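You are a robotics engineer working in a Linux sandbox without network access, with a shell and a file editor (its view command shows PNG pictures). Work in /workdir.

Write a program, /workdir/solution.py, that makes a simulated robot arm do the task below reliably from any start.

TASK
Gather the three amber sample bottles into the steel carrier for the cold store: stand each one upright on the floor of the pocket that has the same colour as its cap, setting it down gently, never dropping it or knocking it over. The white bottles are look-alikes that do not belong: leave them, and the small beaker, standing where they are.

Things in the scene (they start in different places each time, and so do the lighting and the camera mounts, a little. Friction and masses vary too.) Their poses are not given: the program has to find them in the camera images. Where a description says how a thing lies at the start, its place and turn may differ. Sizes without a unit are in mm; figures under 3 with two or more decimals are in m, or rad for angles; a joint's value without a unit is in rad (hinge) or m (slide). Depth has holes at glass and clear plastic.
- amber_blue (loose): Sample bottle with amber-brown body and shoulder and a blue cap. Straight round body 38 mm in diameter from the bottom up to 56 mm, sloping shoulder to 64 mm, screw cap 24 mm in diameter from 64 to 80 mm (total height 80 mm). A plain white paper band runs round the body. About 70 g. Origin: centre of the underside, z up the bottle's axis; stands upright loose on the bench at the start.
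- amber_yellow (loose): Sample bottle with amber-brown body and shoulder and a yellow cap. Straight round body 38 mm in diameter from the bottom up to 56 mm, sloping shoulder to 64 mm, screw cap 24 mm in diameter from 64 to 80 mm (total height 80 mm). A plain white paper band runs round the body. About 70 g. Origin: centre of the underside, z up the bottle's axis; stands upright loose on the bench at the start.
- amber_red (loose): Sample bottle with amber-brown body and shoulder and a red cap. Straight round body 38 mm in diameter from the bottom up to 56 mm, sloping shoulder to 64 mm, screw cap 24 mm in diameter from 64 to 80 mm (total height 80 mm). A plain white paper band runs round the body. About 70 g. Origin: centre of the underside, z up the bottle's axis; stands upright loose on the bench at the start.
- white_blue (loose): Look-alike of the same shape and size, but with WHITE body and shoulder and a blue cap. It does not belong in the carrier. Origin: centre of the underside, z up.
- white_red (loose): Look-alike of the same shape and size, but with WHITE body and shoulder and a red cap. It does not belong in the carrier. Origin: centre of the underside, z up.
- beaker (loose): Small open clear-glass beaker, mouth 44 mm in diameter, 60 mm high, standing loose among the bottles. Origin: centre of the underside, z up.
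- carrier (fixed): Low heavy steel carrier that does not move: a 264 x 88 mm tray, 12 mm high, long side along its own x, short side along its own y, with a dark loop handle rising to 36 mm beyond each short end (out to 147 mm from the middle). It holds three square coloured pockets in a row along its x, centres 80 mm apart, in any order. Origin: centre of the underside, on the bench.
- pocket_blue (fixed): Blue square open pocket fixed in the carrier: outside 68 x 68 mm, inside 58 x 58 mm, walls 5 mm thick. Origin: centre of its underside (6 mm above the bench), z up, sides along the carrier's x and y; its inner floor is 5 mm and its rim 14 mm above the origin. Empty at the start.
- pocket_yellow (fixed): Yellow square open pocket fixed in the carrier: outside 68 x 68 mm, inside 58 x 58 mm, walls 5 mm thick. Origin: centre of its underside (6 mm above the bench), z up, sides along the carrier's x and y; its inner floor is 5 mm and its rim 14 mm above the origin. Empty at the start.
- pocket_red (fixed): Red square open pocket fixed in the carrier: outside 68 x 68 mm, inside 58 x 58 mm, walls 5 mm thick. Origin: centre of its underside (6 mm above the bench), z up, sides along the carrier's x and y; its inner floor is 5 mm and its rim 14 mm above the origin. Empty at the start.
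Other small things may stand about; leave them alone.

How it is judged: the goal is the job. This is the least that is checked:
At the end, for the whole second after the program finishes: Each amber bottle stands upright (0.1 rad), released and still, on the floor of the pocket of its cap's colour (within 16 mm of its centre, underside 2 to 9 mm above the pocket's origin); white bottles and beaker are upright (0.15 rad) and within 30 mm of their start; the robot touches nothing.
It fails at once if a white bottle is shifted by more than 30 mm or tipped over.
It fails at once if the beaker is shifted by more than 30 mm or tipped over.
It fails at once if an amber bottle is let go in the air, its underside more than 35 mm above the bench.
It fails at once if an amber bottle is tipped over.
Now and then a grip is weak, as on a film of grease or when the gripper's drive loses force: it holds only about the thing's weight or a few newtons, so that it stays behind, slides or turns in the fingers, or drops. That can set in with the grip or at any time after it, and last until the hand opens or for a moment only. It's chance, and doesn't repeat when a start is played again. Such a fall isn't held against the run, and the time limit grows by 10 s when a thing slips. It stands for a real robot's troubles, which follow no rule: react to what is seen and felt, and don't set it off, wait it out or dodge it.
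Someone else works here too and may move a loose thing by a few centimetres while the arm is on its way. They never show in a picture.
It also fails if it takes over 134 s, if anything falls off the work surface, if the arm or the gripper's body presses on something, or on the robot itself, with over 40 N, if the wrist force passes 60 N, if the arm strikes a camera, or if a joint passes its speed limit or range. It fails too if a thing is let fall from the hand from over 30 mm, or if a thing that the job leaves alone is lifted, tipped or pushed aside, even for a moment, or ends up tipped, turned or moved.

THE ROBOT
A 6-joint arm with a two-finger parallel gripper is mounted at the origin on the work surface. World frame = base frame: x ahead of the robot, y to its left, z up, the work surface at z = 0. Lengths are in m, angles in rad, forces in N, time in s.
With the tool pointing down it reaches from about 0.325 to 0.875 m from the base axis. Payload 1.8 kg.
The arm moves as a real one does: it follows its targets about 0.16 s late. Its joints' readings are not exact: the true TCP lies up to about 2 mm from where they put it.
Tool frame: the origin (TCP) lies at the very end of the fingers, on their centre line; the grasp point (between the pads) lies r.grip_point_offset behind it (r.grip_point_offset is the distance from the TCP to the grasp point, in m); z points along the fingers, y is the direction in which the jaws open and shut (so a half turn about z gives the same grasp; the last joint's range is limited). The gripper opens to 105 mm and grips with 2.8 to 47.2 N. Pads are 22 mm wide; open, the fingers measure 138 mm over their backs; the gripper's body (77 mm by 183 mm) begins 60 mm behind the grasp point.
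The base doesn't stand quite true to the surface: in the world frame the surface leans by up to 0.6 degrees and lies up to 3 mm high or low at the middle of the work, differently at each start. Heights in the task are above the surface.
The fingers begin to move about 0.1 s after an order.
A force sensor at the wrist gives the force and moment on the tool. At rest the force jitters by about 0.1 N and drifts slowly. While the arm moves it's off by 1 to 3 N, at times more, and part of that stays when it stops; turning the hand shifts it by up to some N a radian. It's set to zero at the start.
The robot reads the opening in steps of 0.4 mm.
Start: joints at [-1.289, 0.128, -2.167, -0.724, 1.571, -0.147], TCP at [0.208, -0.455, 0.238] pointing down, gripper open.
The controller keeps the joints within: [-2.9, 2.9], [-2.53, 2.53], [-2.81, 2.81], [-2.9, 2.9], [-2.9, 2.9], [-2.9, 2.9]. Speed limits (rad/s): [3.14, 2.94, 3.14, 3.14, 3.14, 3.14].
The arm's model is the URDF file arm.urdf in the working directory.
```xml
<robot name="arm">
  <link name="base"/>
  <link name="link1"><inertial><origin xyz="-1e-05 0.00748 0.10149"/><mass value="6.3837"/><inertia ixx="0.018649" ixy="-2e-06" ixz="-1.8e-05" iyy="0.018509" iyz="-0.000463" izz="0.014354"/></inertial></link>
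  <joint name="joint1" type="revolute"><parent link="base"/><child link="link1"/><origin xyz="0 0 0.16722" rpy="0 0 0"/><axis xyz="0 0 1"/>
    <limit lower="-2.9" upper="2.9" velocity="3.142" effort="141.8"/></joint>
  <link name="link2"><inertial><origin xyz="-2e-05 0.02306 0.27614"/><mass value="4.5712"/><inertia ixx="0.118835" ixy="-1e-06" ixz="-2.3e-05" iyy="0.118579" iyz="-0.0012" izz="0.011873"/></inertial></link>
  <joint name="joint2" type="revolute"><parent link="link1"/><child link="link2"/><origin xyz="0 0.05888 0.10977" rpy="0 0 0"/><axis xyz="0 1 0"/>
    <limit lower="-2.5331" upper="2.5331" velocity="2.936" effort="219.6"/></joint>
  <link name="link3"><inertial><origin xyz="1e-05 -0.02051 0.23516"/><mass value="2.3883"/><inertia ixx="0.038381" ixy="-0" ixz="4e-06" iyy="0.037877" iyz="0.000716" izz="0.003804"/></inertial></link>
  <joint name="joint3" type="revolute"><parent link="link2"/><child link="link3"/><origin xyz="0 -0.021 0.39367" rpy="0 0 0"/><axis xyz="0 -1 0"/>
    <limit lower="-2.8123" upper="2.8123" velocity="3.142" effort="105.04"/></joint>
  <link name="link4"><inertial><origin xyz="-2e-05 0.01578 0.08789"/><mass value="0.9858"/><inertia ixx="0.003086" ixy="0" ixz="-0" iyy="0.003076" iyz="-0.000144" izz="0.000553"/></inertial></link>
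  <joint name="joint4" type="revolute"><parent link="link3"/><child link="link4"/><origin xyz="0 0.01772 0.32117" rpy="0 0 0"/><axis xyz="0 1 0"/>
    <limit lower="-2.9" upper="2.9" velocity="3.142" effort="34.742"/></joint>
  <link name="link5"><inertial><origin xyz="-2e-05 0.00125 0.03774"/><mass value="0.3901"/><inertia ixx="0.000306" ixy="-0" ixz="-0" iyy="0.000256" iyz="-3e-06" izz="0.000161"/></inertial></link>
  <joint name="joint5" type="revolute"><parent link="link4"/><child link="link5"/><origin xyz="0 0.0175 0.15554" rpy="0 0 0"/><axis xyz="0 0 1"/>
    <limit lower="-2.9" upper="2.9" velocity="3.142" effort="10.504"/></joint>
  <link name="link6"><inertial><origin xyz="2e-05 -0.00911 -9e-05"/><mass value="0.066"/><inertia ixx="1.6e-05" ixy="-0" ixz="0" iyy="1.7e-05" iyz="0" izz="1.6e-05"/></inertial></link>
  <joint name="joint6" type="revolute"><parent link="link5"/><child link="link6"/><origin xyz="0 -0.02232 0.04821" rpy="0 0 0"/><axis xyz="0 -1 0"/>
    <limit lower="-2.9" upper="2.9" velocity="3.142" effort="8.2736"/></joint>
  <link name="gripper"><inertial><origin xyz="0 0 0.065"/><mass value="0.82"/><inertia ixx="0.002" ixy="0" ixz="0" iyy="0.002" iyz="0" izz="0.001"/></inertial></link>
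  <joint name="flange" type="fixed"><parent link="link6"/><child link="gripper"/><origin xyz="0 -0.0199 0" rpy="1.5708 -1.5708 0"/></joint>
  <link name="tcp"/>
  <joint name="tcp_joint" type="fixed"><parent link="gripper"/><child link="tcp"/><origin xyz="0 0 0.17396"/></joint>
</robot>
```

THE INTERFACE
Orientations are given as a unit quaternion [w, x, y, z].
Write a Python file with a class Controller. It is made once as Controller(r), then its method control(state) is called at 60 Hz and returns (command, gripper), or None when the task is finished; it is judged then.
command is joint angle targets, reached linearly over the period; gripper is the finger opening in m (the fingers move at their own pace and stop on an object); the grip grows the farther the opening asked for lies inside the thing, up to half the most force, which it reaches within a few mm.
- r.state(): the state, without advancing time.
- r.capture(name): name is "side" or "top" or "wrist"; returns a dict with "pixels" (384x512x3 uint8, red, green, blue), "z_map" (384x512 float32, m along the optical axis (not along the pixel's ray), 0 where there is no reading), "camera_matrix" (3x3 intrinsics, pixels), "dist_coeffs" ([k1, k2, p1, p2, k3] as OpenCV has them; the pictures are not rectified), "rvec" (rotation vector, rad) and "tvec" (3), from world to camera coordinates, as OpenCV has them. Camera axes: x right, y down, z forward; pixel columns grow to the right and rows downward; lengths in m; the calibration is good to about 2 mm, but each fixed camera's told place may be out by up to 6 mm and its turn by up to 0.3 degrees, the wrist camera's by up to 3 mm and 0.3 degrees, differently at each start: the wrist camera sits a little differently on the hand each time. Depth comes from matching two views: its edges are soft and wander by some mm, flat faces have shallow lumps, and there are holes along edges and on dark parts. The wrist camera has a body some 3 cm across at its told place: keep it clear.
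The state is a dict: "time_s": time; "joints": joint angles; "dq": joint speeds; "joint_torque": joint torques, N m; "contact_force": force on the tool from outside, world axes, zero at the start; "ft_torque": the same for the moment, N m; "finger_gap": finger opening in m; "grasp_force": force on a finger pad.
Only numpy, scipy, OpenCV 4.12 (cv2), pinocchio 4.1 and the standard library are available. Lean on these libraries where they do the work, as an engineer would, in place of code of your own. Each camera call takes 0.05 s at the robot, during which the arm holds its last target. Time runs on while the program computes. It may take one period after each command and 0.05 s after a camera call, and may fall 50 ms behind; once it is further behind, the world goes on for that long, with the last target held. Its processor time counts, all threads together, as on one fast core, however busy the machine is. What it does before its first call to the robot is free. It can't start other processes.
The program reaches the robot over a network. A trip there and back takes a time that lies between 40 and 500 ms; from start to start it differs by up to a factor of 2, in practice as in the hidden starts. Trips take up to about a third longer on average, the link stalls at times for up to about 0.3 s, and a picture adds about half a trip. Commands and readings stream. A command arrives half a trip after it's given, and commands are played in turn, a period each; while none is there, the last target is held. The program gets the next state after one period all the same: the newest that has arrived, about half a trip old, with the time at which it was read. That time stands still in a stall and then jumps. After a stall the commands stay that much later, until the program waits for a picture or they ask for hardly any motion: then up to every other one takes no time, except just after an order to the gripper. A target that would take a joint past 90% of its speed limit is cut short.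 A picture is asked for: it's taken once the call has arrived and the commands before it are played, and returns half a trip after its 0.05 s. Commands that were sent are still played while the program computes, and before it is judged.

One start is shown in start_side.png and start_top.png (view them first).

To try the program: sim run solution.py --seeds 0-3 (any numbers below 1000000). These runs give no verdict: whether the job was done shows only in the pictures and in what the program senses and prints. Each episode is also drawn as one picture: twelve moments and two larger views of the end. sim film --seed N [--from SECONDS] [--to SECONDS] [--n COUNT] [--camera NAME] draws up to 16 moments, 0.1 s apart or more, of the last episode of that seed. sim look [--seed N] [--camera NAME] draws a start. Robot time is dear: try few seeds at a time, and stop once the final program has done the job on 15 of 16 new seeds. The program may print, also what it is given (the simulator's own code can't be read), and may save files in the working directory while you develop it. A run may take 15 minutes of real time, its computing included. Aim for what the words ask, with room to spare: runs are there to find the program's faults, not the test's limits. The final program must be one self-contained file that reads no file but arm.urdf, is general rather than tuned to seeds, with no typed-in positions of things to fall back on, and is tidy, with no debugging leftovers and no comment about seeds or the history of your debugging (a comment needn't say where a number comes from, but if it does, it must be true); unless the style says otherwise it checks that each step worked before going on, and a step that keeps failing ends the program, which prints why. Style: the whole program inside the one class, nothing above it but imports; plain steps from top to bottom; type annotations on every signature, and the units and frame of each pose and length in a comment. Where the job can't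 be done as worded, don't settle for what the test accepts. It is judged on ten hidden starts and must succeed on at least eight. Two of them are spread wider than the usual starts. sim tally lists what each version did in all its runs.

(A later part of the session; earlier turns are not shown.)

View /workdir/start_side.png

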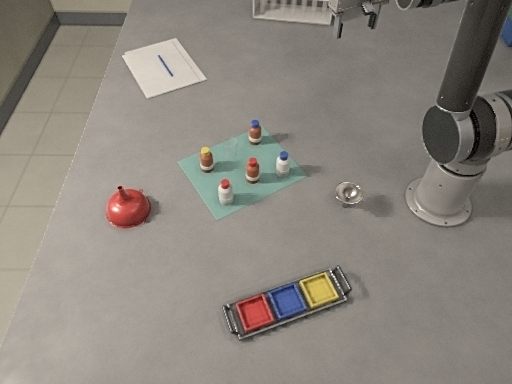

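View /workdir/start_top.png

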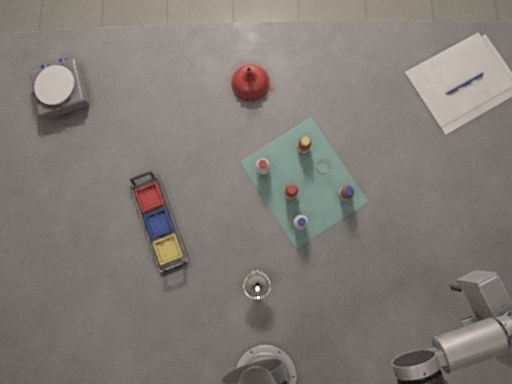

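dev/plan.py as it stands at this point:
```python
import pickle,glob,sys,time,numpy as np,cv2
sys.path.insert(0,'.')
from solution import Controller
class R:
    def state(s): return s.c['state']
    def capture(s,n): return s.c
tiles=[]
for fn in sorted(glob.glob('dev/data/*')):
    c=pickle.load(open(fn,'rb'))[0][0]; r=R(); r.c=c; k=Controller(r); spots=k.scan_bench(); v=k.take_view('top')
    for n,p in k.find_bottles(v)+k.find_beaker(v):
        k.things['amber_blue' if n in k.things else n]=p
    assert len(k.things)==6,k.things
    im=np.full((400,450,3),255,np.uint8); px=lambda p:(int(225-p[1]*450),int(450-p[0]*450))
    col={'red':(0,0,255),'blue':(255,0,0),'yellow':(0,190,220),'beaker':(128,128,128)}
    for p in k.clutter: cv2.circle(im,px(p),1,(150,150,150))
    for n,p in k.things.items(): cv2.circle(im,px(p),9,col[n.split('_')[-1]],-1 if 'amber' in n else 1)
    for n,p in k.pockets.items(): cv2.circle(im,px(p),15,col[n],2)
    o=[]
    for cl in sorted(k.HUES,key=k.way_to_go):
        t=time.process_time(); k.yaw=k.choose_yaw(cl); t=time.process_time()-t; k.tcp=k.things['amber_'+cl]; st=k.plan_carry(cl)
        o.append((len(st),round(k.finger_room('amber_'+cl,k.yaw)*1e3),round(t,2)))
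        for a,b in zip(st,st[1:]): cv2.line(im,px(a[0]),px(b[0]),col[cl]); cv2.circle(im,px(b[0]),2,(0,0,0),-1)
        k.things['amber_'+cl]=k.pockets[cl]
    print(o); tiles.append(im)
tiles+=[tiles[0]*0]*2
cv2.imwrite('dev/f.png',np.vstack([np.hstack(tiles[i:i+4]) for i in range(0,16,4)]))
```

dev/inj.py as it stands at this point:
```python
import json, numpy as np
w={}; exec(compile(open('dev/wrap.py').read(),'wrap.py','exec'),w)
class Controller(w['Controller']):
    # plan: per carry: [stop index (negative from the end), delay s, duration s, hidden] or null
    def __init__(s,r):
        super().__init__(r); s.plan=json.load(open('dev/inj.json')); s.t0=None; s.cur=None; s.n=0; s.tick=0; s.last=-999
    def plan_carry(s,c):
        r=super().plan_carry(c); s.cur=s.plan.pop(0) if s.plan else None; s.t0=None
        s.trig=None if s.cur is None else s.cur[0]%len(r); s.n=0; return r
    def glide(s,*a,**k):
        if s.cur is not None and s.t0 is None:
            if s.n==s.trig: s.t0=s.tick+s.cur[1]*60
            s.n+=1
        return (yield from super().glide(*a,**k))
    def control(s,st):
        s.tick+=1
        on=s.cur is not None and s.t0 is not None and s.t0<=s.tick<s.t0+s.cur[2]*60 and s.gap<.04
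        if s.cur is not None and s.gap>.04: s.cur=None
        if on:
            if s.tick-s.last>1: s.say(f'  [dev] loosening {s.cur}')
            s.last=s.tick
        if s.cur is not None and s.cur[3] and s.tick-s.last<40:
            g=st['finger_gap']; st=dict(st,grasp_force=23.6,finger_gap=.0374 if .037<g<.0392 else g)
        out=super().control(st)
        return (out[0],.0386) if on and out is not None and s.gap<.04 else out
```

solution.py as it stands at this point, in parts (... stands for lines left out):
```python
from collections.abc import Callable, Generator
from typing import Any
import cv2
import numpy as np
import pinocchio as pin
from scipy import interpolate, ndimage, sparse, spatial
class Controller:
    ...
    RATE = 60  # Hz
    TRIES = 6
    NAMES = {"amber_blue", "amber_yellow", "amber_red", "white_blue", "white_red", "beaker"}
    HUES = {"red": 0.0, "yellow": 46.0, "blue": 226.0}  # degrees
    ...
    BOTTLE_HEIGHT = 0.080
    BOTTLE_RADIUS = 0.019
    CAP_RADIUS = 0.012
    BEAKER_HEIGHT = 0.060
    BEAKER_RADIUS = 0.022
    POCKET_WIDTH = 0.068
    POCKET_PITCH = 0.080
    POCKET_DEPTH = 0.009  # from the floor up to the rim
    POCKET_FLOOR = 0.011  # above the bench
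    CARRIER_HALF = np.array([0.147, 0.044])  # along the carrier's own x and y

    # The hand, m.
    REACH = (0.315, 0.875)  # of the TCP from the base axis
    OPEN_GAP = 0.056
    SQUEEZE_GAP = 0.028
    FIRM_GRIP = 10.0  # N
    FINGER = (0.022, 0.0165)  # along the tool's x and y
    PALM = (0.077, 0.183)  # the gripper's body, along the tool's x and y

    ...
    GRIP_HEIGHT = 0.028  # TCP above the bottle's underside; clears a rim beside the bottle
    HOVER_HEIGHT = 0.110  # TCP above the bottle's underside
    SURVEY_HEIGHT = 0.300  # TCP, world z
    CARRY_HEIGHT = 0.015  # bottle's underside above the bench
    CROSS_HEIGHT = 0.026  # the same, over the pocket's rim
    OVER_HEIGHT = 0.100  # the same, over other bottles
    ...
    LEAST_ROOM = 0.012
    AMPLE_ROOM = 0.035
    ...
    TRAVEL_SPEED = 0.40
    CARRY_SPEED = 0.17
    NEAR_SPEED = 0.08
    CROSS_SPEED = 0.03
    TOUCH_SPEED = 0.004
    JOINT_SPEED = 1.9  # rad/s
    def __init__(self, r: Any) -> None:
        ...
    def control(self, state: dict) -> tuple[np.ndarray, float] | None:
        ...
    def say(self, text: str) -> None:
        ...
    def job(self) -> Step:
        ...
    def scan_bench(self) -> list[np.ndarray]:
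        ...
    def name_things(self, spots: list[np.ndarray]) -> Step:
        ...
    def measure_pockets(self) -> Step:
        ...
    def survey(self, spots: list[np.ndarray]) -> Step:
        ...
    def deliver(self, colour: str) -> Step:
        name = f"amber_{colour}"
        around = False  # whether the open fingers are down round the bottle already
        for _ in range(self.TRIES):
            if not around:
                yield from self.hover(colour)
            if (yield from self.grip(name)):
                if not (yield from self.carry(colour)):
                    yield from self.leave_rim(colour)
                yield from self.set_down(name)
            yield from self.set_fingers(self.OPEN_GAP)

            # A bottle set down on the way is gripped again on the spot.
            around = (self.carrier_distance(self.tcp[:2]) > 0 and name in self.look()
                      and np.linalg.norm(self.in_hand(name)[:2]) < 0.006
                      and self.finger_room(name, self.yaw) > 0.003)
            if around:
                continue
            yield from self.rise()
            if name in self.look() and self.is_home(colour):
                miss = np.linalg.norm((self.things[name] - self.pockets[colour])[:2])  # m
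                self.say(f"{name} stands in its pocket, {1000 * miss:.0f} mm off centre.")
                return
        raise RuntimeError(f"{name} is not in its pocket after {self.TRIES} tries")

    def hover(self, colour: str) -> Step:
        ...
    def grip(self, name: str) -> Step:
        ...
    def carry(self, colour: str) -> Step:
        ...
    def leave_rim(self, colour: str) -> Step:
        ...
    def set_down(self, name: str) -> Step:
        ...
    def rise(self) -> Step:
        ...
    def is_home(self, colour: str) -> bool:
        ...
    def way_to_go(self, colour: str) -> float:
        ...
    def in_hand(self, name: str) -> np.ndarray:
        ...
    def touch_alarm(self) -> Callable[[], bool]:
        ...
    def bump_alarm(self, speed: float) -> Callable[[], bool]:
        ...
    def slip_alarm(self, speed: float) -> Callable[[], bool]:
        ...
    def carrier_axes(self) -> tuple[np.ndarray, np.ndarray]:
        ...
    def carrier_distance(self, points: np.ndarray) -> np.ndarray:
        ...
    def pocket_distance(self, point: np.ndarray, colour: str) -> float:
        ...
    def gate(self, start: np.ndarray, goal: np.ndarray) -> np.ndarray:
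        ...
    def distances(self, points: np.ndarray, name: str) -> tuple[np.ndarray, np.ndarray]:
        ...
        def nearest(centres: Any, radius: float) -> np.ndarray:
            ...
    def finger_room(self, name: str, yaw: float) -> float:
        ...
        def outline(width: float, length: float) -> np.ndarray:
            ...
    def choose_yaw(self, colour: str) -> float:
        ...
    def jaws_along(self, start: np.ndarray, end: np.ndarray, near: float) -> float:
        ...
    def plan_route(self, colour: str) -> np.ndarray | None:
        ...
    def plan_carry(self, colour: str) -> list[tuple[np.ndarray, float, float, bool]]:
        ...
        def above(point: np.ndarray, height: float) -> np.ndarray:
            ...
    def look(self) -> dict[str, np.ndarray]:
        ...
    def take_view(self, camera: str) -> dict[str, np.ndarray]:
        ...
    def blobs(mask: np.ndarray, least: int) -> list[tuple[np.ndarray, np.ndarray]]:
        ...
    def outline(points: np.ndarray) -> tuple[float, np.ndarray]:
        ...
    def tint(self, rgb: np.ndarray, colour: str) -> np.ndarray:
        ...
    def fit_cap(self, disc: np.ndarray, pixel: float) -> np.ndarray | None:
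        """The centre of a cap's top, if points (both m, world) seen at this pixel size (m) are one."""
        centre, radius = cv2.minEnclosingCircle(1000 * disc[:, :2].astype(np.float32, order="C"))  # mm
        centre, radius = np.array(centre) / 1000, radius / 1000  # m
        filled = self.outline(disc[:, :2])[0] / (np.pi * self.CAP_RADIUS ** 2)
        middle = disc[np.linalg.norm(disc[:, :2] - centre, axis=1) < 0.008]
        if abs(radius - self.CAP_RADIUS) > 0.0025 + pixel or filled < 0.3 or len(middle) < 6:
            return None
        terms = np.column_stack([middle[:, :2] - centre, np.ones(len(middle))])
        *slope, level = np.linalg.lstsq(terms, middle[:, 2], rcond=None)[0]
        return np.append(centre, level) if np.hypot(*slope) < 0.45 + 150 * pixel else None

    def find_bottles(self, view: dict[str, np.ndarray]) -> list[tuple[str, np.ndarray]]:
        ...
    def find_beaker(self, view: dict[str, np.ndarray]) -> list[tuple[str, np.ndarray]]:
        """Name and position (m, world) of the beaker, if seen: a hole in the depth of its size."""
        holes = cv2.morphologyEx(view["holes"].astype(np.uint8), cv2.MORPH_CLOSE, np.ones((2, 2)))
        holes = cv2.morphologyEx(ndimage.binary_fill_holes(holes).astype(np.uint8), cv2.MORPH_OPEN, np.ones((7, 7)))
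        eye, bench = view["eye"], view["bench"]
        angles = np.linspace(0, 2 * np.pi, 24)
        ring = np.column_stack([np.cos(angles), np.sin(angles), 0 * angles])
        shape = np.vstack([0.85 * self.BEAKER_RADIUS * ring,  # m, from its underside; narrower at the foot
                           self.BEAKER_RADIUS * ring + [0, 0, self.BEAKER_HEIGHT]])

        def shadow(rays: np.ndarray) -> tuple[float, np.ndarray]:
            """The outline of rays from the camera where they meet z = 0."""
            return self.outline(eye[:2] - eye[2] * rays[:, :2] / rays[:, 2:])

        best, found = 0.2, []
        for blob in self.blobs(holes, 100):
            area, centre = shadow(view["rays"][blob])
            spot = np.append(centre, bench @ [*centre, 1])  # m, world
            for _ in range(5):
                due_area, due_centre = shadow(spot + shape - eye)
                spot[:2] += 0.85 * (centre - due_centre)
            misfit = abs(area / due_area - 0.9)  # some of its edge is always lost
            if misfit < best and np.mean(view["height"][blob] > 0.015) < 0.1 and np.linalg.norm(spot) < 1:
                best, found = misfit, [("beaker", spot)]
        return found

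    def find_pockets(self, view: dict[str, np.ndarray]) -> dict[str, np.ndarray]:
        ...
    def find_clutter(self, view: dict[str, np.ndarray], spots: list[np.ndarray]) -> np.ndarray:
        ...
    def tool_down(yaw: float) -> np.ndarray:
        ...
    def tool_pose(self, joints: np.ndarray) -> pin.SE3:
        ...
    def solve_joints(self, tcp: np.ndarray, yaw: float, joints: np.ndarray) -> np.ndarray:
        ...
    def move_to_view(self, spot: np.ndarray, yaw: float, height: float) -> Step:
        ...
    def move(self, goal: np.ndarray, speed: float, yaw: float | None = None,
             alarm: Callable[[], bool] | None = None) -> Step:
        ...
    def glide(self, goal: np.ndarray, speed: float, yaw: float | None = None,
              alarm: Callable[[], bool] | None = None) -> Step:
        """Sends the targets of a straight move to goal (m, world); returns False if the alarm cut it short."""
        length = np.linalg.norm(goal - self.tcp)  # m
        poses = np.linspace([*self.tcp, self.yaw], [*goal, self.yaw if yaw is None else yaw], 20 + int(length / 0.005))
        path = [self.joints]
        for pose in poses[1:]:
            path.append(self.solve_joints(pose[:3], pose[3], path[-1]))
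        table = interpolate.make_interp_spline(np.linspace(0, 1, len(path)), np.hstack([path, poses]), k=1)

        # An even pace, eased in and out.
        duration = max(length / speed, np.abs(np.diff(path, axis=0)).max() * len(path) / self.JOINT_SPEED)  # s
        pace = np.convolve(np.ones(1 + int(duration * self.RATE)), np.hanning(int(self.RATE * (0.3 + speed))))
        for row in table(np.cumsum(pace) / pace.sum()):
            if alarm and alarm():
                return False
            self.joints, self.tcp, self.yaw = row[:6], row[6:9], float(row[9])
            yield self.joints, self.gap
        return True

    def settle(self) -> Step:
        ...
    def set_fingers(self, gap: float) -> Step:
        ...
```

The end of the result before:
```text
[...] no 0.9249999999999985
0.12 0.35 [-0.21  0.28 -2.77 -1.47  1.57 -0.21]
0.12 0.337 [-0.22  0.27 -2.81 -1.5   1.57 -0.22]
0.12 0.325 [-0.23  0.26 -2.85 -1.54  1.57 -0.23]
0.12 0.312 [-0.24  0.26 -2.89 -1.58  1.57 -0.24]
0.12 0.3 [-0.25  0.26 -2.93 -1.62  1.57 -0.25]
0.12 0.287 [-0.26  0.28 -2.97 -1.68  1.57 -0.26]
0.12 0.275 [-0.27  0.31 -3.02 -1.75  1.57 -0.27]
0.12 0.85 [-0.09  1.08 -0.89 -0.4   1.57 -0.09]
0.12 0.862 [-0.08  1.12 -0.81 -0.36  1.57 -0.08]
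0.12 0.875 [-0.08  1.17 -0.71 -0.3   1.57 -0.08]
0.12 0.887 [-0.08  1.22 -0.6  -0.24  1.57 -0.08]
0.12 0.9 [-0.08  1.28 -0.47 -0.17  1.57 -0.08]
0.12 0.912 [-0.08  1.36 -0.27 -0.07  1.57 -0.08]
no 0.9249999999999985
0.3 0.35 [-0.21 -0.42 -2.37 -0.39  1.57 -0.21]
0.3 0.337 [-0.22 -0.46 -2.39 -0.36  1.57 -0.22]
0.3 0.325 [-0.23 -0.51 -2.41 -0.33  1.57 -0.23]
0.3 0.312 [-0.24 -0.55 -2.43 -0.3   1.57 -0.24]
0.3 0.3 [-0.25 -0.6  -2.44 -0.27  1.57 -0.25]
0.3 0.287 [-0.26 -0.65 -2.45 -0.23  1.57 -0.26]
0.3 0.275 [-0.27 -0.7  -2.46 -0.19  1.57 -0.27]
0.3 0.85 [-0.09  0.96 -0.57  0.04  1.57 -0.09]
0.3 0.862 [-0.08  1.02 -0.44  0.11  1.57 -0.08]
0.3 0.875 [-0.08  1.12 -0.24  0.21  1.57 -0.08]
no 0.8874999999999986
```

```bash
cd /workdir; mkdir -p dev/looks; time (for s in $(seq 1000 1159); do f=$(sim look --seed $s --camera top | sed 's/picture: //'); mv $f dev/looks/$s.png; done); cat > dev/d.py <<'E'
import cv2,numpy as np,glob,pickle
from scipy import ndimage
np.set_printoptions(precision=0,suppress=True,linewidth=200)
c=pickle.load(open(glob.glob('dev/data/p0*')[0],'rb'))[0][0]; R=cv2.Rodrigues(c['rvec'])[0]; eye=-np.ravel(c['tvec'])@R
def W(u,v,z):
    d=np.append(cv2.undistortPoints(np.array([[[u,v]]],float),c['camera_matrix'],c['dist_coeffs'])[0,0],1)@R
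    return (eye+d*(z-eye[2])/d[2])[:2]
rows=[];pk=[]
for fn in sorted(glob.glob('dev/looks/*')):
    im=cv2.imread(fn); hsv=cv2.cvtColor(im,cv2.COLOR_BGR2HSV).astype(int); ch=np.ptp(im,axis=-1)
    lab,n=ndimage.label((ch>40)&(abs(hsv[...,0]-80)>20)); B=[];P=[];fun=None
    for i,b in ndimage.value_indices(lab,ignore_value=0).items():
        v,u=b[0].mean(),b[1].mean()
        if len(b[0])>800 and v<110 and abs(u-245)<30 and np.ptp(b[0])<50: fun=W(u,v,.02)
        elif 35<len(b[0])<260 and 80<u<420: B.append((W(u,v,.07),len(b[0]),np.median(hsv[b][:,0])))
        elif len(b[0])>450: P.append(W(u,v,.015))
    off=np.array([.843,.04])-fun if fun is not None else 0
    for p,n,h in B: rows.append((np.linalg.norm(p+off),fn[-8:-4],n,h))
    for p in P: pk.append(np.linalg.norm(p+off))
rows.sort(); print(len(rows)); print([(round(float(r[0]),3),r[1],r[2],int(r[3])) for r in rows[:20]]); print([(round(float(r[0]),3),r[1]) for r in rows[-8:]]); print(np.sort(pk)[:6]*1e3,np.sort(pk)[-6:]*1e3)
ims=[cv2.imread(f'dev/looks/{s}.png')[60:384,96:416] for s in list(dict.fromkeys(r[1] for r in rows))[:8]]
cv2.imwrite('dev/f.png',cv2.resize(np.vstack([np.hstack(ims[:4]),np.hstack(ims[4:])]),None,fx=1.4,fy=1.4))
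E
python3 dev/d.py
```

View /workdir/dev/f.png

```text
498
[(0.354, '1131', 63, 2), (0.362, '1125', 66, 2), (0.376, '1138', 51, 2), (0.378, '1018', 43, 2), (0.393, '1124', 42, 2), (0.396, '1043', 41, 113), (0.404, '1120', 60, 2), (0.406, '1014', 38, 114), (0.409, '1081', 86, 3), (0.41, '1041', 84, 3), (0.411, '1119', 62, 1), (0.413, '1002', 48, 1), (0.417, '1035', 81, 3), (0.422, '1127', 81, 21), (0.423, '1159', 88, 3), (0.423, '1067', 46, 1), (0.425, '1130', 94, 21), (0.425, '1029', 54, 2), (0.427, '1121', 113, 3), (0.428, '1148', 40, 114)]
[(0.735, '1144'), (0.745, '1055'), (0.755, '1139'), (0.767, '1026'), (0.768, '1083'), (0.775, '1143'), (0.792, '1123'), (0.797, '1144')]
[411. 411. 421. 423. 428. 430.] [838. 842. 847. 852. 860. 886.]

real	4m33.592s
user	0m4.812s
sys	0m1.572s
```

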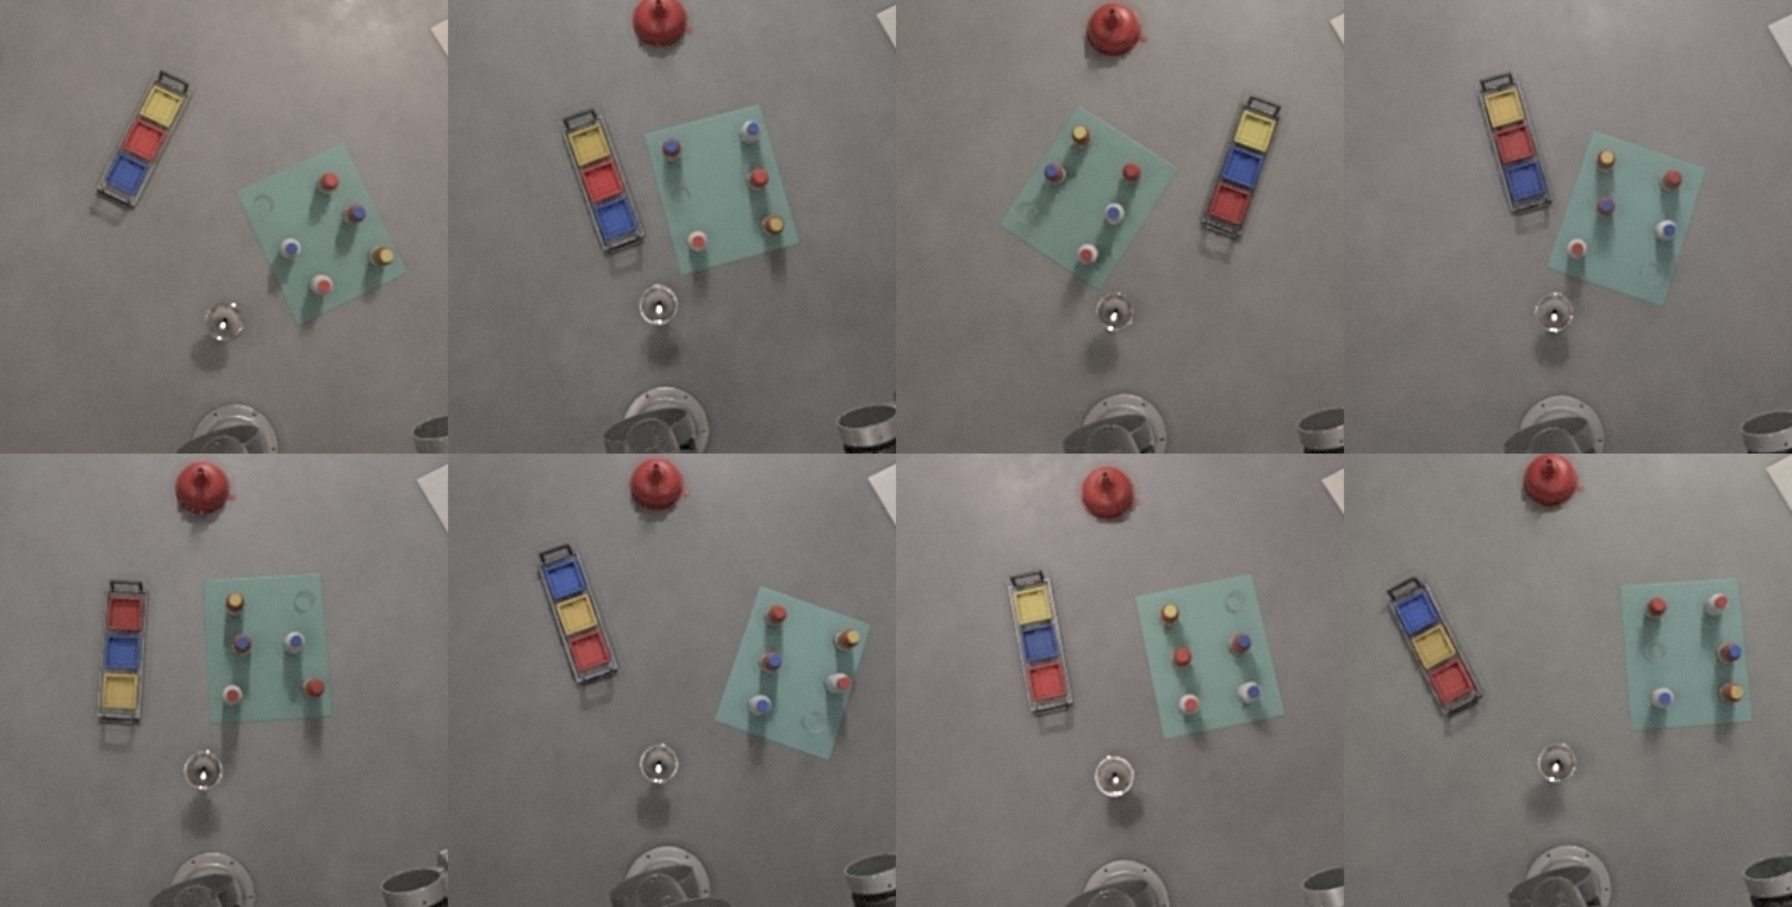

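```bash
cd /workdir; rm -rf dev/looks; python3 - <<'E'
exec(open('dev/ed.py').read())
sub('REACH = (0.315, 0.875)  # of the TCP from the base axis','REACH = (0.360, 0.875)  # of the TCP from the base axis, just over the bench')
sub('''        path = [self.joints]
''','''        radii = np.linalg.norm(poses[:, :2], axis=1, keepdims=True)  # m; the line bends round the base
        poses[:, :2] *= np.maximum(1, min(self.REACH[0], radii[0, 0], radii[-1, 0]) / radii)
        path = [self.joints]
''')
sub('''            if (yield from self.grip(name)):
''','''            held = yield from self.grip(name)
            if held:
''')
sub('around = (self.carrier_distance(self.tcp[:2]) > 0 and','around = (held and self.carrier_distance(self.tcp[:2]) > 0 and')
sub('filled < 0.3 or','filled < 0.6 - 110 * pixel or')
save()
E
cat > dev/inj2.py <<'E'
import numpy as np
w={}; exec(compile(open('dev/wrap.py').read(),'wrap.py','exec'),w)
class Controller(w['Controller']):
    n=0
    def deliver(s,c):
        s.n+=1; y=s.choose_yaw(c); off=[(0,.042),(-.04,0),(.035,-.025)][s.n-1]
        s.things['amber_'+c][:2]+=s.tool_down(y)[:2,:2]@off
        yield from super().deliver(c)
    def plan_route(s,c): return None if s.n==3 else super().plan_route(c)
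E
sim run dev/inj2.py --seeds 19 | grep -v -e drawn -e printed;  sim run dev/wrap.py --seeds 14 | grep -v -e drawn -e printed
```

```text
seed 19: ran (77.79 s, 0.99 s of it while the program computed)
  peaks (forces smoothed over 0.04 s; joint_speed as a share of its limit): {'wrist_N': 9.03, 'joint_speed': 0.59}
      11.3 s    [dev] amber_blue differs [17. 36.  1.] tcp [ 0.434 -0.252  0.108]
      11.3 s  amber_blue has moved; following it.
      28.9 s  amber_blue stands in its pocket, 2 mm off centre.
      33.7 s    [dev] amber_red differs [39. -5.  1.] tcp [ 0.385 -0.327  0.107]
      33.7 s  amber_red has moved; following it.
      52.9 s  amber_red stands in its pocket, 2 mm off centre.
      57.4 s    [dev] amber_yellow differs [-43.   8.   1.] tcp [ 0.379 -0.344  0.106]
      57.4 s  amber_yellow has moved; following it.
      61.2 s  amber_yellow is hemmed in; carrying it over the other things.
      74.5 s  amber_yellow stands in its pocket, 2 mm off centre.
      76.3 s  All three amber bottles stand in their pockets.
    log 73502 stops [5, 6, 4]
1 run
seed 14: ran (87.6 s, 0.65 s of it while the program computed)
  peaks (forces smoothed over 0.04 s; joint_speed as a share of its limit): {'wrist_N': 8.69, 'joint_speed': 0.59}
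      31.1 s  amber_yellow stands in its pocket, 1 mm off centre.
      46.1 s    [dev] beaker differs [ 2.  8. -0.] tcp [ 0.36  -0.061  0.042]
      59.9 s  amber_red stands in its pocket, 1 mm off centre.
      83.7 s  amber_blue stands in its pocket, 1 mm off centre.
      86.1 s  All three amber bottles stand in their pockets.
    log 59498 stops [8, 11, 7]
1 run
```

```bash
cd /workdir; python3 - <<'E'
exec(open('dev/ed.py').read())
sub('misfit = abs(area / due_area - 0.9)  # some of its edge is always lost','misfit = abs(area / due_area - (1 - 0.16 * eye[2]))  # more of its edge is lost from afar')
sub('best, found = 0.2, []','best, found = 0.13, []')
save()
E
python3 dev/plan.py | wc -l; cat solution.py; awk 'length>120' solution.py | wc -l
```

```text
14
from collections.abc import Callable, Generator
from typing import Any

import cv2
import numpy as np
import pinocchio as pin
from scipy import interpolate, ndimage, sparse, spatial


class Controller:
    """Stands each amber bottle in the carrier's pocket of its cap's colour.

    A bottle is gripped from above and carried just over the bench, round the
    other things, so that it has no height to fall from. The jaws point the way,
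    so that a bottle that slides down is still kept upright between them. A bottle
    that slips is set down and gripped anew.

    Lengths are in m, angles in rad, forces in N and times in s. Positions are in
    the world frame unless said otherwise; a thing's position is the centre of its
    underside. The tool always points down, and its yaw is the angle about the
    world's z from the world's x to the tool's x.
    """

    # A step of the job yields one (joint targets, finger opening) per period.
    Step = Generator[tuple[np.ndarray, float], None, Any]

    RATE = 60  # Hz
    TRIES = 6
    NAMES = {"amber_blue", "amber_yellow", "amber_red", "white_blue", "white_red", "beaker"}
    HUES = {"red": 0.0, "yellow": 46.0, "blue": 226.0}  # degrees

    # The things' sizes, m.
    BOTTLE_HEIGHT = 0.080
    BOTTLE_RADIUS = 0.019
    CAP_RADIUS = 0.012
    BEAKER_HEIGHT = 0.060
    BEAKER_RADIUS = 0.022
    POCKET_WIDTH = 0.068
    POCKET_PITCH = 0.080
    POCKET_DEPTH = 0.009  # from the floor up to the rim
    POCKET_FLOOR = 0.011  # above the bench
    CARRIER_HALF = np.array([0.147, 0.044])  # along the carrier's own x and y

    # The hand, m.
    REACH = (0.360, 0.875)  # of the TCP from the base axis, just over the bench
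    OPEN_GAP = 0.056
    SQUEEZE_GAP = 0.028
    FIRM_GRIP = 10.0  # N
    FINGER = (0.022, 0.0165)  # along the tool's x and y
    PALM = (0.077, 0.183)  # the gripper's body, along the tool's x and y

    # Heights, m.
    GRIP_HEIGHT = 0.028  # TCP above the bottle's underside; clears a rim beside the bottle
    HOVER_HEIGHT = 0.110  # TCP above the bottle's underside
    SURVEY_HEIGHT = 0.300  # TCP, world z
    CARRY_HEIGHT = 0.015  # bottle's underside above the bench
    CROSS_HEIGHT = 0.026  # the same, over the pocket's rim
    OVER_HEIGHT = 0.100  # the same, over other bottles

    # Room between the hand, with its bottle, and other things, m.
    LEAST_ROOM = 0.012
    AMPLE_ROOM = 0.035

    # Speeds of the TCP, m/s.
    TRAVEL_SPEED = 0.40
    CARRY_SPEED = 0.17
    NEAR_SPEED = 0.08
    CROSS_SPEED = 0.03
    TOUCH_SPEED = 0.004
    JOINT_SPEED = 1.9  # rad/s

    def __init__(self, r: Any) -> None:
        self.robot = r
        self.model = pin.buildModelFromUrdf("arm.urdf")
        self.data = self.model.createData()
        self.frame = self.model.getFrameId("tcp")
        self.state = r.state()

        # What was last commanded.
        self.joints = np.array(self.state["joints"])  # rad
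        pose = self.tool_pose(self.joints)
        self.tcp = pose.translation.copy()  # m, world
        self.yaw = float(np.arctan2(pose.rotation[1, 0], pose.rotation[0, 0]))  # rad
        self.gap = self.OPEN_GAP  # m

        # What was last seen, all in m in the world frame.
        self.rays: dict[str, np.ndarray] = {}  # but these: per pixel, camera frame, z = 1
        self.bench = np.zeros(3)  # plane: z = bench . (x, y, 1)
        self.things: dict[str, np.ndarray] = {}  # bottles and beaker
        self.pockets: dict[str, np.ndarray] = {}  # centres of the floors
        self.hold = np.zeros(3)  # but this: the bottle when gripped, tool frame
        self.clutter = np.zeros((0, 3))  # x, y, height above the bench of all else

        self.steps = self.job()

    def control(self, state: dict) -> tuple[np.ndarray, float] | None:
        self.state = state
        try:
            return next(self.steps, None)
        except RuntimeError as reason:
            self.say(f"Stopped: {reason}.")
            return None

    def say(self, text: str) -> None:
        print(f"{self.state['time_s']:6.1f} s  {text}")

    # ------------------------------------------------------------------ the job

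    def job(self) -> Step:
        spots = self.scan_bench()  # m, world
        yield from self.measure_pockets()
        yield from self.name_things(spots)
        for _ in range(self.TRIES):
            while waiting := [colour for colour in self.HUES if not self.is_home(colour)]:
                yield from self.deliver(min(waiting, key=self.way_to_go))
                if len(waiting) > 1:
                    yield from self.survey([spot for spot in self.things.values()
                                            if self.carrier_distance(spot[:2]) > 0])
            seen = yield from self.survey(list(self.pockets.values()))
            if all(f"amber_{colour}" in seen and self.is_home(colour) for colour in self.HUES):
                self.say("All three amber bottles stand in their pockets.")
                return
        raise RuntimeError("the last look does not show all three bottles in their pockets")

    def scan_bench(self) -> list[np.ndarray]:
        """Maps the bench roughly from the top camera; returns where loose things stand (m, world)."""
        for _ in range(self.TRIES):
            view = self.take_view("top")
            self.pockets |= self.find_pockets(view)
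            spots = [spot for _, spot in self.find_bottles(view) + self.find_beaker(view)]
            if len(spots) >= len(self.NAMES) and len(self.pockets) == len(self.HUES):
                break
        if not spots or len(self.pockets) < len(self.HUES):
            raise RuntimeError("the top camera does not find the bottles and the three pockets")
        self.clutter = self.find_clutter(view, spots)
        return spots

    def name_things(self, spots: list[np.ndarray]) -> Step:
        """Tells the loose things at the spots (m, world) apart with the wrist camera."""
        for group in [spots] + [[spot] for spot in spots]:
            yield from self.survey(group)
            if not (missing := self.NAMES - set(self.things)):
                break
        else:
            raise RuntimeError(f"the wrist camera does not find {sorted(missing)}")
        known = spatial.KDTree([spot[:2] for spot in self.things.values()])
        self.clutter = self.clutter[known.query(self.clutter[:, :2])[0] > 0.040]

    def measure_pockets(self) -> Step:
        """Averages wrist views from opposite sides, which cancels the camera's sideways error."""
        middle = np.mean(list(self.pockets.values()), axis=0)  # m, world
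        views = []
        for turn in (-np.pi / 2, np.pi / 2):
            yield from self.move_to_view(middle, np.arctan2(middle[1], middle[0]) + turn, 0.22)
            for _ in range(self.TRIES):
                found = self.find_pockets(self.take_view("wrist"))
                if len(found) == len(self.HUES):
                    break
            else:
                raise RuntimeError("the wrist camera does not find the three pockets")
            views.append(found)
        self.pockets = {colour: (views[0][colour] + views[1][colour]) / 2 for colour in self.HUES}

    def survey(self, spots: list[np.ndarray]) -> Step:
        """Looks down on the spots (m, world) from high up; returns the things seen."""
        middle = (np.min(spots, axis=0) + np.max(spots, axis=0)) / 2  # m, world
        yield from self.move_to_view(middle, np.arctan2(middle[1], middle[0]), self.SURVEY_HEIGHT)
        return self.look()

    def deliver(self, colour: str) -> Step:
        name = f"amber_{colour}"
        around = False  # whether the open fingers are down round the bottle already
        for _ in range(self.TRIES):
            if not around:
                yield from self.hover(colour)
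            held = yield from self.grip(name)
            if held:
                if not (yield from self.carry(colour)):
                    yield from self.leave_rim(colour)
                yield from self.set_down(name)
            yield from self.set_fingers(self.OPEN_GAP)

            # A bottle set down on the way is gripped again on the spot.
            around = (held and self.carrier_distance(self.tcp[:2]) > 0 and name in self.look()
                      and np.linalg.norm(self.in_hand(name)[:2]) < 0.006
                      and self.finger_room(name, self.yaw) > 0.003)
            if around:
                continue
            yield from self.rise()
            if name in self.look() and self.is_home(colour):
                miss = np.linalg.norm((self.things[name] - self.pockets[colour])[:2])  # m
                self.say(f"{name} stands in its pocket, {1000 * miss:.0f} mm off centre.")
                return
        raise RuntimeError(f"{name} is not in its pocket after {self.TRIES} tries")

    def hover(self, colour: str) -> Step:
        """Brings the open hand over the bottle, following it if it has been moved."""
        name = f"amber_{colour}"
        for _ in range(self.TRIES):
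            spot = self.things[name]  # m, world
            yield from self.move(spot + [0, 0, self.HOVER_HEIGHT], self.TRAVEL_SPEED, self.choose_yaw(colour))
            if name not in self.look():
                self.say(f"{name} is not under the hand; looking for it.")
                yield from self.survey([spot])
            elif np.linalg.norm(self.things[name] - spot) > 0.006:
                self.say(f"{name} has moved; following it.")
            elif self.finger_room(name, self.yaw) > 0.003:
                return
        raise RuntimeError(f"{name} is not to be seen standing with room for the fingers round it")

    def grip(self, name: str) -> Step:
        """Lowers the fingers round the bottle and closes them; returns whether it is held."""
        goal = self.things[name] + [0, 0, self.GRIP_HEIGHT]  # m, world
        if not (yield from self.move(goal, self.NEAR_SPEED, alarm=self.bump_alarm(self.NEAR_SPEED))):
            self.say(f"The hand met something on its way down to {name}.")
            return False
        if name not in self.look() or np.linalg.norm(self.in_hand(name) - [0, 0, self.GRIP_HEIGHT]) > 0.006:
            self.say(f"{name} is not between the fingers.")
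            return False
        self.hold = self.in_hand(name)
        yield from self.set_fingers(self.SQUEEZE_GAP)
        if abs(self.state["finger_gap"] - 2 * self.BOTTLE_RADIUS) > 0.003:
            self.say(f"The fingers did not close on {name}'s body.")
            return False
        return True

    def carry(self, colour: str) -> Step:
        """Takes the held bottle over its pocket, checking it on the way; returns whether it got there."""
        name = f"amber_{colour}"
        below = self.hold[2]  # m, from the TCP down to the bottle's underside
        for underside, yaw, speed, check in self.plan_carry(colour):
            alarm = self.slip_alarm(speed)
            firm = yield from self.glide(underside + [0, 0, below], speed, yaw, alarm)
            if firm and not check:
                continue
            yield from self.settle()
            firm = firm and not alarm()
            self.things[name] = self.tcp - [0, 0, below]
            if name not in self.look():
                self.say(f"{name} is not seen upright in the hand; setting it down.")
                return False
            below = self.in_hand(name)[2]
            leaned, _, slid = self.in_hand(name) - self.hold  # m, tool frame
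            if not firm or slid > 0.004 or abs(leaned) > 0.004:
                self.say(f"{name} is not held firmly (slid {1000 * slid:.0f} mm, leaned {1000 * leaned:.0f} mm, "
                         f"grip {self.state['grasp_force']:.0f} N); setting it down.")
                return False
        return True

    def leave_rim(self, colour: str) -> Step:
        """Moves a slipping bottle that is over the carrier on into its pocket, or else back off the carrier."""
        name, pocket = f"amber_{colour}", self.pockets[colour]  # m, world
        out = self.pocket_distance(self.tcp[:2], colour)  # m
        if out < 0.004 or self.carrier_distance(self.tcp[:2]) > self.BOTTLE_RADIUS + 0.005:
            return
        inside = out < self.POCKET_WIDTH / 2 - 0.008
        over_wall = out < self.POCKET_WIDTH / 2 + self.BOTTLE_RADIUS - 0.003
        above_rim = name in self.look() and self.things[name][2] > pocket[2] + self.POCKET_DEPTH - 0.003
        goal = pocket[:2]  # m, world
        if not (inside or (over_wall and above_rim)):
            goal = self.gate(goal + (self.tcp[:2] - goal) * 0.2 / out, goal)
        yield from self.move(np.append(goal, self.tcp[2]), self.CROSS_SPEED)
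        self.look()

    def set_down(self, name: str) -> Step:
        """Lowers the bottle, for the last millimetres very slowly, until it is felt or seen to stand."""
        support = self.bench @ [*self.tcp[:2], 1]  # m, world z
        if self.carrier_distance(self.tcp[:2]) == 0:
            support = min(self.pockets.values(), key=lambda floor: np.linalg.norm(floor - self.tcp))[2]
        for _ in range(self.TRIES):
            air = self.things[name][2] - support  # m, under the bottle
            touch = self.tcp - [0, 0, max(air, 0)]  # TCP at touchdown; m, world
            if air > 0.006:
                yield from self.move(touch + [0, 0, 0.004], self.CROSS_SPEED,
                                     alarm=self.bump_alarm(self.CROSS_SPEED))
            if not (yield from self.glide(touch - [0, 0, 0.004], self.TOUCH_SPEED, alarm=self.touch_alarm())):
                unpressed = self.tool_pose(self.state["joints"]).translation[2]  # m, world z
                yield from self.glide(np.append(self.tcp[:2], unpressed), self.CROSS_SPEED)
                return

            # A bottle that slides in the fingers is not felt to touch.
            yield from self.settle()
            if name not in self.look() or self.things[name][2] < support + 0.003:
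                return
        raise RuntimeError(f"{name} does not come to stand")

    def rise(self) -> Step:
        """Raises the open fingers clear of the bottles."""
        top = self.bench @ [*self.tcp[:2], 1] + self.POCKET_FLOOR + self.HOVER_HEIGHT  # m, world z
        yield from self.move(np.append(self.tcp[:2], top), self.CARRY_SPEED)

    # ------------------------------------------------------------------- checks

    def is_home(self, colour: str) -> bool:
        offset = self.things[f"amber_{colour}"] - self.pockets[colour]  # m, world
        return bool(np.linalg.norm(offset[:2]) < 0.013 and abs(offset[2]) < 0.004)

    def way_to_go(self, colour: str) -> float:
        """From the bottle to its pocket, m."""
        return float(np.linalg.norm(self.things[f"amber_{colour}"] - self.pockets[colour]))

    def in_hand(self, name: str) -> np.ndarray:
        """Where the bottle just seen is in the tool frame, m."""
        return self.tool_pose(self.state["joints"]).actInv(self.things[name])

    def touch_alarm(self) -> Callable[[], bool]:
        """A test, for slow moves, for the hand having been pushed upward since now."""
< truncated lines 309-453 >

        # Look again just over the pocket's wall, before a bottle that has dropped would be pushed over.
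        wall, out = self.POCKET_WIDTH / 2 + self.BOTTLE_RADIUS - 0.005, self.pocket_distance(gate, colour)  # m
        if out > wall:
            edge = goal[:2] + (gate - goal[:2]) * wall / out  # m, world
            moves.append((above(edge, self.CROSS_HEIGHT), yaw, self.CROSS_SPEED, True))
        return moves + [(above(goal[:2], self.CROSS_HEIGHT), yaw, self.CROSS_SPEED, True)]

    # ------------------------------------------------------------------- seeing

    def look(self) -> dict[str, np.ndarray]:
        """Updates the bench and the things from the wrist camera; returns the things seen."""
        view = self.take_view("wrist")
        sightings = self.find_bottles(view) + self.find_beaker(view)

        # Of two sightings of a thing, the one nearer to where it was counts.
        sightings.sort(key=lambda pair: -np.linalg.norm(pair[1] - self.things.get(pair[0], pair[1])))
        seen = dict(sightings)

        # A sighting on top of another thing is that thing misread.
        unseen = [spot for name, spot in self.things.items() if name not in seen]
        seen = {name: spot for name, spot in seen.items()
                if all(np.linalg.norm((spot - other)[:2]) > 0.030 for other in unseen)}
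        self.things |= seen
        self.bench = view["bench"]
        return seen

    def take_view(self, camera: str) -> dict[str, np.ndarray]:
        """A picture with each pixel's point (m, world) and its height above the bench (m)."""
        shot = self.robot.capture(camera)
        self.state = self.robot.state()
        depth = cv2.medianBlur(shot["z_map"], 3)  # m, along the optical axis
        if camera not in self.rays:
            pixels = np.dstack(np.indices(depth.shape)[::-1]).astype(float).reshape(-1, 1, 2)
            flat = cv2.undistortPoints(pixels, shot["camera_matrix"], shot["dist_coeffs"])
            self.rays[camera] = np.dstack([flat.reshape(*depth.shape, 2), np.ones(depth.shape)])
        to_camera = cv2.Rodrigues(shot["rvec"])[0]
        eye = -np.ravel(shot["tvec"]) @ to_camera  # m, world
        rays = self.rays[camera] @ to_camera  # world
        points = eye + rays * depth[..., None]  # m, world

        # Points at depth edges float between near and far, and the hand is not of the scene.
        step = cv2.morphologyEx(depth, cv2.MORPH_GRADIENT, np.ones((3, 3)))
        valid = (depth > 0) & (step < 0.04 * depth)
        if camera == "wrist":
            hand = self.tool_pose(self.state["joints"])
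            x, y, z = np.moveaxis((points - hand.translation) @ hand.rotation, -1, 0)  # m, tool frame
            outside_pad = np.abs(y) - self.state["finger_gap"] / 2
            valid &= (z > -0.072) | ((np.hypot(x, y) < 0.018) & (z > -0.080))
            valid &= (np.abs(x) > 0.018) | (z > 0.004) | (np.abs(outside_pad - 0.009) > 0.012)

        sample = points[::4, ::4][valid[::4, ::4]]
        terms = np.column_stack([sample[:, :2], np.ones(len(sample))])
        bench = np.zeros(3)  # plane: z = bench . (x, y, 1)
        for band in (0.020, 0.008, 0.004, 0.004):
            near = np.abs(sample[:, 2] - terms @ bench) < band
            bench = np.linalg.lstsq(terms[near], sample[near, 2], rcond=None)[0]
        height = np.where(valid, points[..., 2] - points[..., :2] @ bench[:2] - bench[2], np.nan)
        return {"rgb": shot["pixels"], "eye": eye, "rays": rays, "points": points, "height": height,
                "bench": bench, "holes": shot["z_map"] == 0, "pixel": depth / shot["camera_matrix"][0, 0]}

    @staticmethod
    def blobs(mask: np.ndarray, least: int) -> list[tuple[np.ndarray, np.ndarray]]:
        """Rows and columns of each connected patch of at least `least` pixels."""
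        labels = ndimage.label(mask)[0]
        return [blob for blob in ndimage.value_indices(labels, ignore_value=0).values() if len(blob[0]) >= least]

    @staticmethod
    def outline(points: np.ndarray) -> tuple[float, np.ndarray]:
        """Area (m^2) and centre of the convex hull of points (m, world x and y)."""
        moments = cv2.moments(cv2.convexHull((1000 * points).astype(np.float32, order="C")))  # mm
        return moments["m00"] / 1e6, np.array([moments["m10"], moments["m01"]]) / max(moments["m00"], 1) / 1000

    def tint(self, rgb: np.ndarray, colour: str) -> np.ndarray:
        """How strongly (0 to 255) each pixel of an image shows that cap or pocket colour."""
        hue = 2.0 * cv2.cvtColor(rgb, cv2.COLOR_RGB2HSV)[..., 0]  # degrees
        return np.ptp(rgb, axis=-1) * (np.abs((hue - self.HUES[colour] + 180) % 360 - 180) < 22)

    def fit_cap(self, disc: np.ndarray, pixel: float) -> np.ndarray | None:
        """The centre of a cap's top, if points (both m, world) seen at this pixel size (m) are one."""
        centre, radius = cv2.minEnclosingCircle(1000 * disc[:, :2].astype(np.float32, order="C"))  # mm
        centre, radius = np.array(centre) / 1000, radius / 1000  # m
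        filled = self.outline(disc[:, :2])[0] / (np.pi * self.CAP_RADIUS ** 2)
        middle = disc[np.linalg.norm(disc[:, :2] - centre, axis=1) < 0.008]
        if abs(radius - self.CAP_RADIUS) > 0.0025 + pixel or filled < 0.6 - 110 * pixel or len(middle) < 6:
            return None
        terms = np.column_stack([middle[:, :2] - centre, np.ones(len(middle))])
        *slope, level = np.linalg.lstsq(terms, middle[:, 2], rcond=None)[0]
        return np.append(centre, level) if np.hypot(*slope) < 0.45 + 150 * pixel else None

    def find_bottles(self, view: dict[str, np.ndarray]) -> list[tuple[str, np.ndarray]]:
        """Name and position (m, world) of each upright bottle: a cap-sized level disc on a slim body."""
        points, height = view["points"], view["height"]
        raised = height > 0.025
        raised_points, raised_rgb = points[raised], view["rgb"][raised]
        found = []
        for blob in self.blobs(height > 0.068, 15):
            disc = points[blob][height[blob] > np.percentile(height[blob], 90) - 0.008]  # m, world
            top = self.fit_cap(disc, np.median(view["pixel"][blob]))  # m, world
            if top is None:
                continue
            out = np.linalg.norm(raised_points[:, :2] - top[:2], axis=1)  # m, from the axis
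            down = top[2] - raised_points[:, 2]  # m, below the top
            cap = (out < 0.016) & (down < 0.012)
            body = (out < 0.024) & (down > 0.017) & (down < 0.045)
            skirt = (out > 0.028) & (out < 0.038) & (down < 0.045)
            if not cap.any() or not body.any() or skirt.sum() > body.sum():
                continue
            tints = {colour: self.tint(raised_rgb[cap][None], colour).mean() for colour in self.HUES}
            colour = max(tints, key=tints.get)
            red, _, blue = raised_rgb[body].astype(float).T
            amber = np.percentile((red - blue) / (red + blue + 1), 75) > 0.11
            if tints[colour] > 12:
                found.append((f"{'amber' if amber else 'white'}_{colour}", top - [0, 0, self.BOTTLE_HEIGHT]))
        return found

    def find_beaker(self, view: dict[str, np.ndarray]) -> list[tuple[str, np.ndarray]]:
        """Name and position (m, world) of the beaker, if seen: a hole in the depth of its size."""
        holes = cv2.morphologyEx(view["holes"].astype(np.uint8), cv2.MORPH_CLOSE, np.ones((2, 2)))
        holes = cv2.morphologyEx(ndimage.binary_fill_holes(holes).astype(np.uint8), cv2.MORPH_OPEN, np.ones((7, 7)))
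        eye, bench = view["eye"], view["bench"]
        angles = np.linspace(0, 2 * np.pi, 24)
        ring = np.column_stack([np.cos(angles), np.sin(angles), 0 * angles])
        shape = np.vstack([0.85 * self.BEAKER_RADIUS * ring,  # m, from its underside; narrower at the foot
                           self.BEAKER_RADIUS * ring + [0, 0, self.BEAKER_HEIGHT]])

        def shadow(rays: np.ndarray) -> tuple[float, np.ndarray]:
            """The outline of rays from the camera where they meet z = 0."""
            return self.outline(eye[:2] - eye[2] * rays[:, :2] / rays[:, 2:])

        best, found = 0.13, []
        for blob in self.blobs(holes, 100):
            area, centre = shadow(view["rays"][blob])
            spot = np.append(centre, bench @ [*centre, 1])  # m, world
            for _ in range(5):
                due_area, due_centre = shadow(spot + shape - eye)
                spot[:2] += 0.85 * (centre - due_centre)
            misfit = abs(area / due_area - (1 - 0.16 * eye[2]))  # more of its edge is lost from afar
            if misfit < best and np.mean(view["height"][blob] > 0.015) < 0.1 and np.linalg.norm(spot) < 1:
                best, found = misfit, [("beaker", spot)]
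        return found

    def find_pockets(self, view: dict[str, np.ndarray]) -> dict[str, np.ndarray]:
        """The centres of the pockets' floors, by colour; m, world."""
        low = view["height"] < 0.028
        found = {}
        for colour in self.HUES:
            tint = self.tint(view["rgb"], colour)
            best = 0.012
            for blob in self.blobs(ndimage.binary_opening(low & (tint > 22), np.ones((3, 3))), 200):
                points = view["points"][blob][tint[blob] > 0.6 * np.median(tint[blob])]  # colour bleeds outward
                centre, sides, _ = cv2.minAreaRect(points[:, :2].astype(np.float32, order="C"))
                floor = points[np.linalg.norm(points[:, :2] - centre, axis=1) < 0.018, 2]
                misfit = np.abs(np.subtract(sides, self.POCKET_WIDTH)).max()  # m
                if misfit < best and len(floor):
                    best, found[colour] = misfit, np.append(centre, np.median(floor))
        return found

    def find_clutter(self, view: dict[str, np.ndarray], spots: list[np.ndarray]) -> np.ndarray:
        """Raised points away from the carrier and the spots (m, world): world x, y and height, m."""
        raised = ndimage.binary_opening((view["height"] > 0.012) & (view["height"] < 0.2), np.ones((2, 2)))
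        points = np.column_stack([view["points"][raised][:, :2], view["height"][raised]])
        from_spots = spatial.KDTree(np.array(spots)[:, :2]).query(points[:, :2])[0]  # m
        return points[(from_spots > 0.045) & (self.carrier_distance(points[:, :2]) > 0.015)]

    # ------------------------------------------------------------------- moving

    @staticmethod
    def tool_down(yaw: float) -> np.ndarray:
        """Rotation from the tool frame to the world frame."""
        return pin.rpy.rpyToMatrix(np.pi, 0, yaw)

    def tool_pose(self, joints: np.ndarray) -> pin.SE3:
        """The tool frame in the world frame, m."""
        pin.framesForwardKinematics(self.model, self.data, joints)
        return self.data.oMf[self.frame].copy()

    def solve_joints(self, tcp: np.ndarray, yaw: float, joints: np.ndarray) -> np.ndarray:
        """The joints (rad) near `joints` that put the TCP at `tcp` (m, world)."""
        goal = pin.SE3(self.tool_down(yaw), tcp)
        for _ in range(30):
            error = pin.log6(self.tool_pose(joints).actInv(goal)).vector
            if np.linalg.norm(error) < 1e-5 and np.all(np.abs(joints) < self.model.upperPositionLimit - 0.02):
                return joints
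            jacobian = pin.computeFrameJacobian(self.model, self.data, joints, self.frame)
            joints = joints + np.linalg.lstsq(jacobian, error, rcond=1e-3)[0]
        raise RuntimeError(f"the arm cannot reach {tcp.round(3)}")

    def move_to_view(self, spot: np.ndarray, yaw: float, height: float) -> Step:
        """Puts the TCP at world z `height` (m), with spot (m, world) in clear view beyond the fingers."""
        place = spot[:2] - 0.030 * self.tool_down(yaw)[:2, 0]  # m, world
        radius = np.linalg.norm(place)
        place *= np.clip(radius, self.REACH[0] + 0.03, self.REACH[1] - 0.08) / radius
        yield from self.move(np.append(place, height), self.TRAVEL_SPEED, yaw)

    def move(self, goal: np.ndarray, speed: float, yaw: float | None = None,
             alarm: Callable[[], bool] | None = None) -> Step:
        """Moves the TCP straight to goal (m, world) and comes to rest; returns False if the alarm went off."""
        arrived = yield from self.glide(goal, speed, yaw, alarm)
        yield from self.settle()
        return arrived and not (alarm and alarm())

    def glide(self, goal: np.ndarray, speed: float, yaw: float | None = None,
              alarm: Callable[[], bool] | None = None) -> Step:
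        """Sends the targets of a straight move to goal (m, world); returns False if the alarm cut it short."""
        length = np.linalg.norm(goal - self.tcp)  # m
        poses = np.linspace([*self.tcp, self.yaw], [*goal, self.yaw if yaw is None else yaw], 20 + int(length / 0.005))
        radii = np.linalg.norm(poses[:, :2], axis=1, keepdims=True)  # m; the line bends round the base
        poses[:, :2] *= np.maximum(1, min(self.REACH[0], radii[0, 0], radii[-1, 0]) / radii)
        path = [self.joints]
        for pose in poses[1:]:
            path.append(self.solve_joints(pose[:3], pose[3], path[-1]))
        table = interpolate.make_interp_spline(np.linspace(0, 1, len(path)), np.hstack([path, poses]), k=1)

        # An even pace, eased in and out.
        duration = max(length / speed, np.abs(np.diff(path, axis=0)).max() * len(path) / self.JOINT_SPEED)  # s
        pace = np.convolve(np.ones(1 + int(duration * self.RATE)), np.hanning(int(self.RATE * (0.3 + speed))))
        for row in table(np.cumsum(pace) / pace.sum()):
            if alarm and alarm():
                return False
            self.joints, self.tcp, self.yaw = row[:6], row[6:9], float(row[9])
            yield self.joints, self.gap
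        return True

    def settle(self) -> Step:
        """Holds the target until the arm is seen to rest on it, or to stay just short of it."""
        for period in range(3 * self.RATE):
            yield self.joints, self.gap
            error = np.abs(self.state["joints"] - self.joints)  # rad
            allowed = 0.002 if period < self.RATE else 0.02  # rad
            if error[:5].max() < allowed and error[5] < 0.03 and np.abs(self.state["dq"][:5]).max() < 0.015:
                return
        raise RuntimeError("the arm does not get to its target")

    def set_fingers(self, gap: float) -> Step:
        """Orders an opening (m) and waits until the fingers have reached it or press on something."""
        closing = gap < self.gap
        self.gap = gap
        for _ in range(int(1.5 * self.RATE)):
            yield self.joints, self.gap
            if abs(self.state["finger_gap"] - gap) < 0.002 or (closing and self.state["grasp_force"] > self.FIRM_GRIP):
                break
        for _ in range(self.RATE // 6):
            yield self.joints, self.gap
        if not closing and self.state["finger_gap"] < gap - 0.005:
            raise RuntimeError("the fingers do not open")
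0
```

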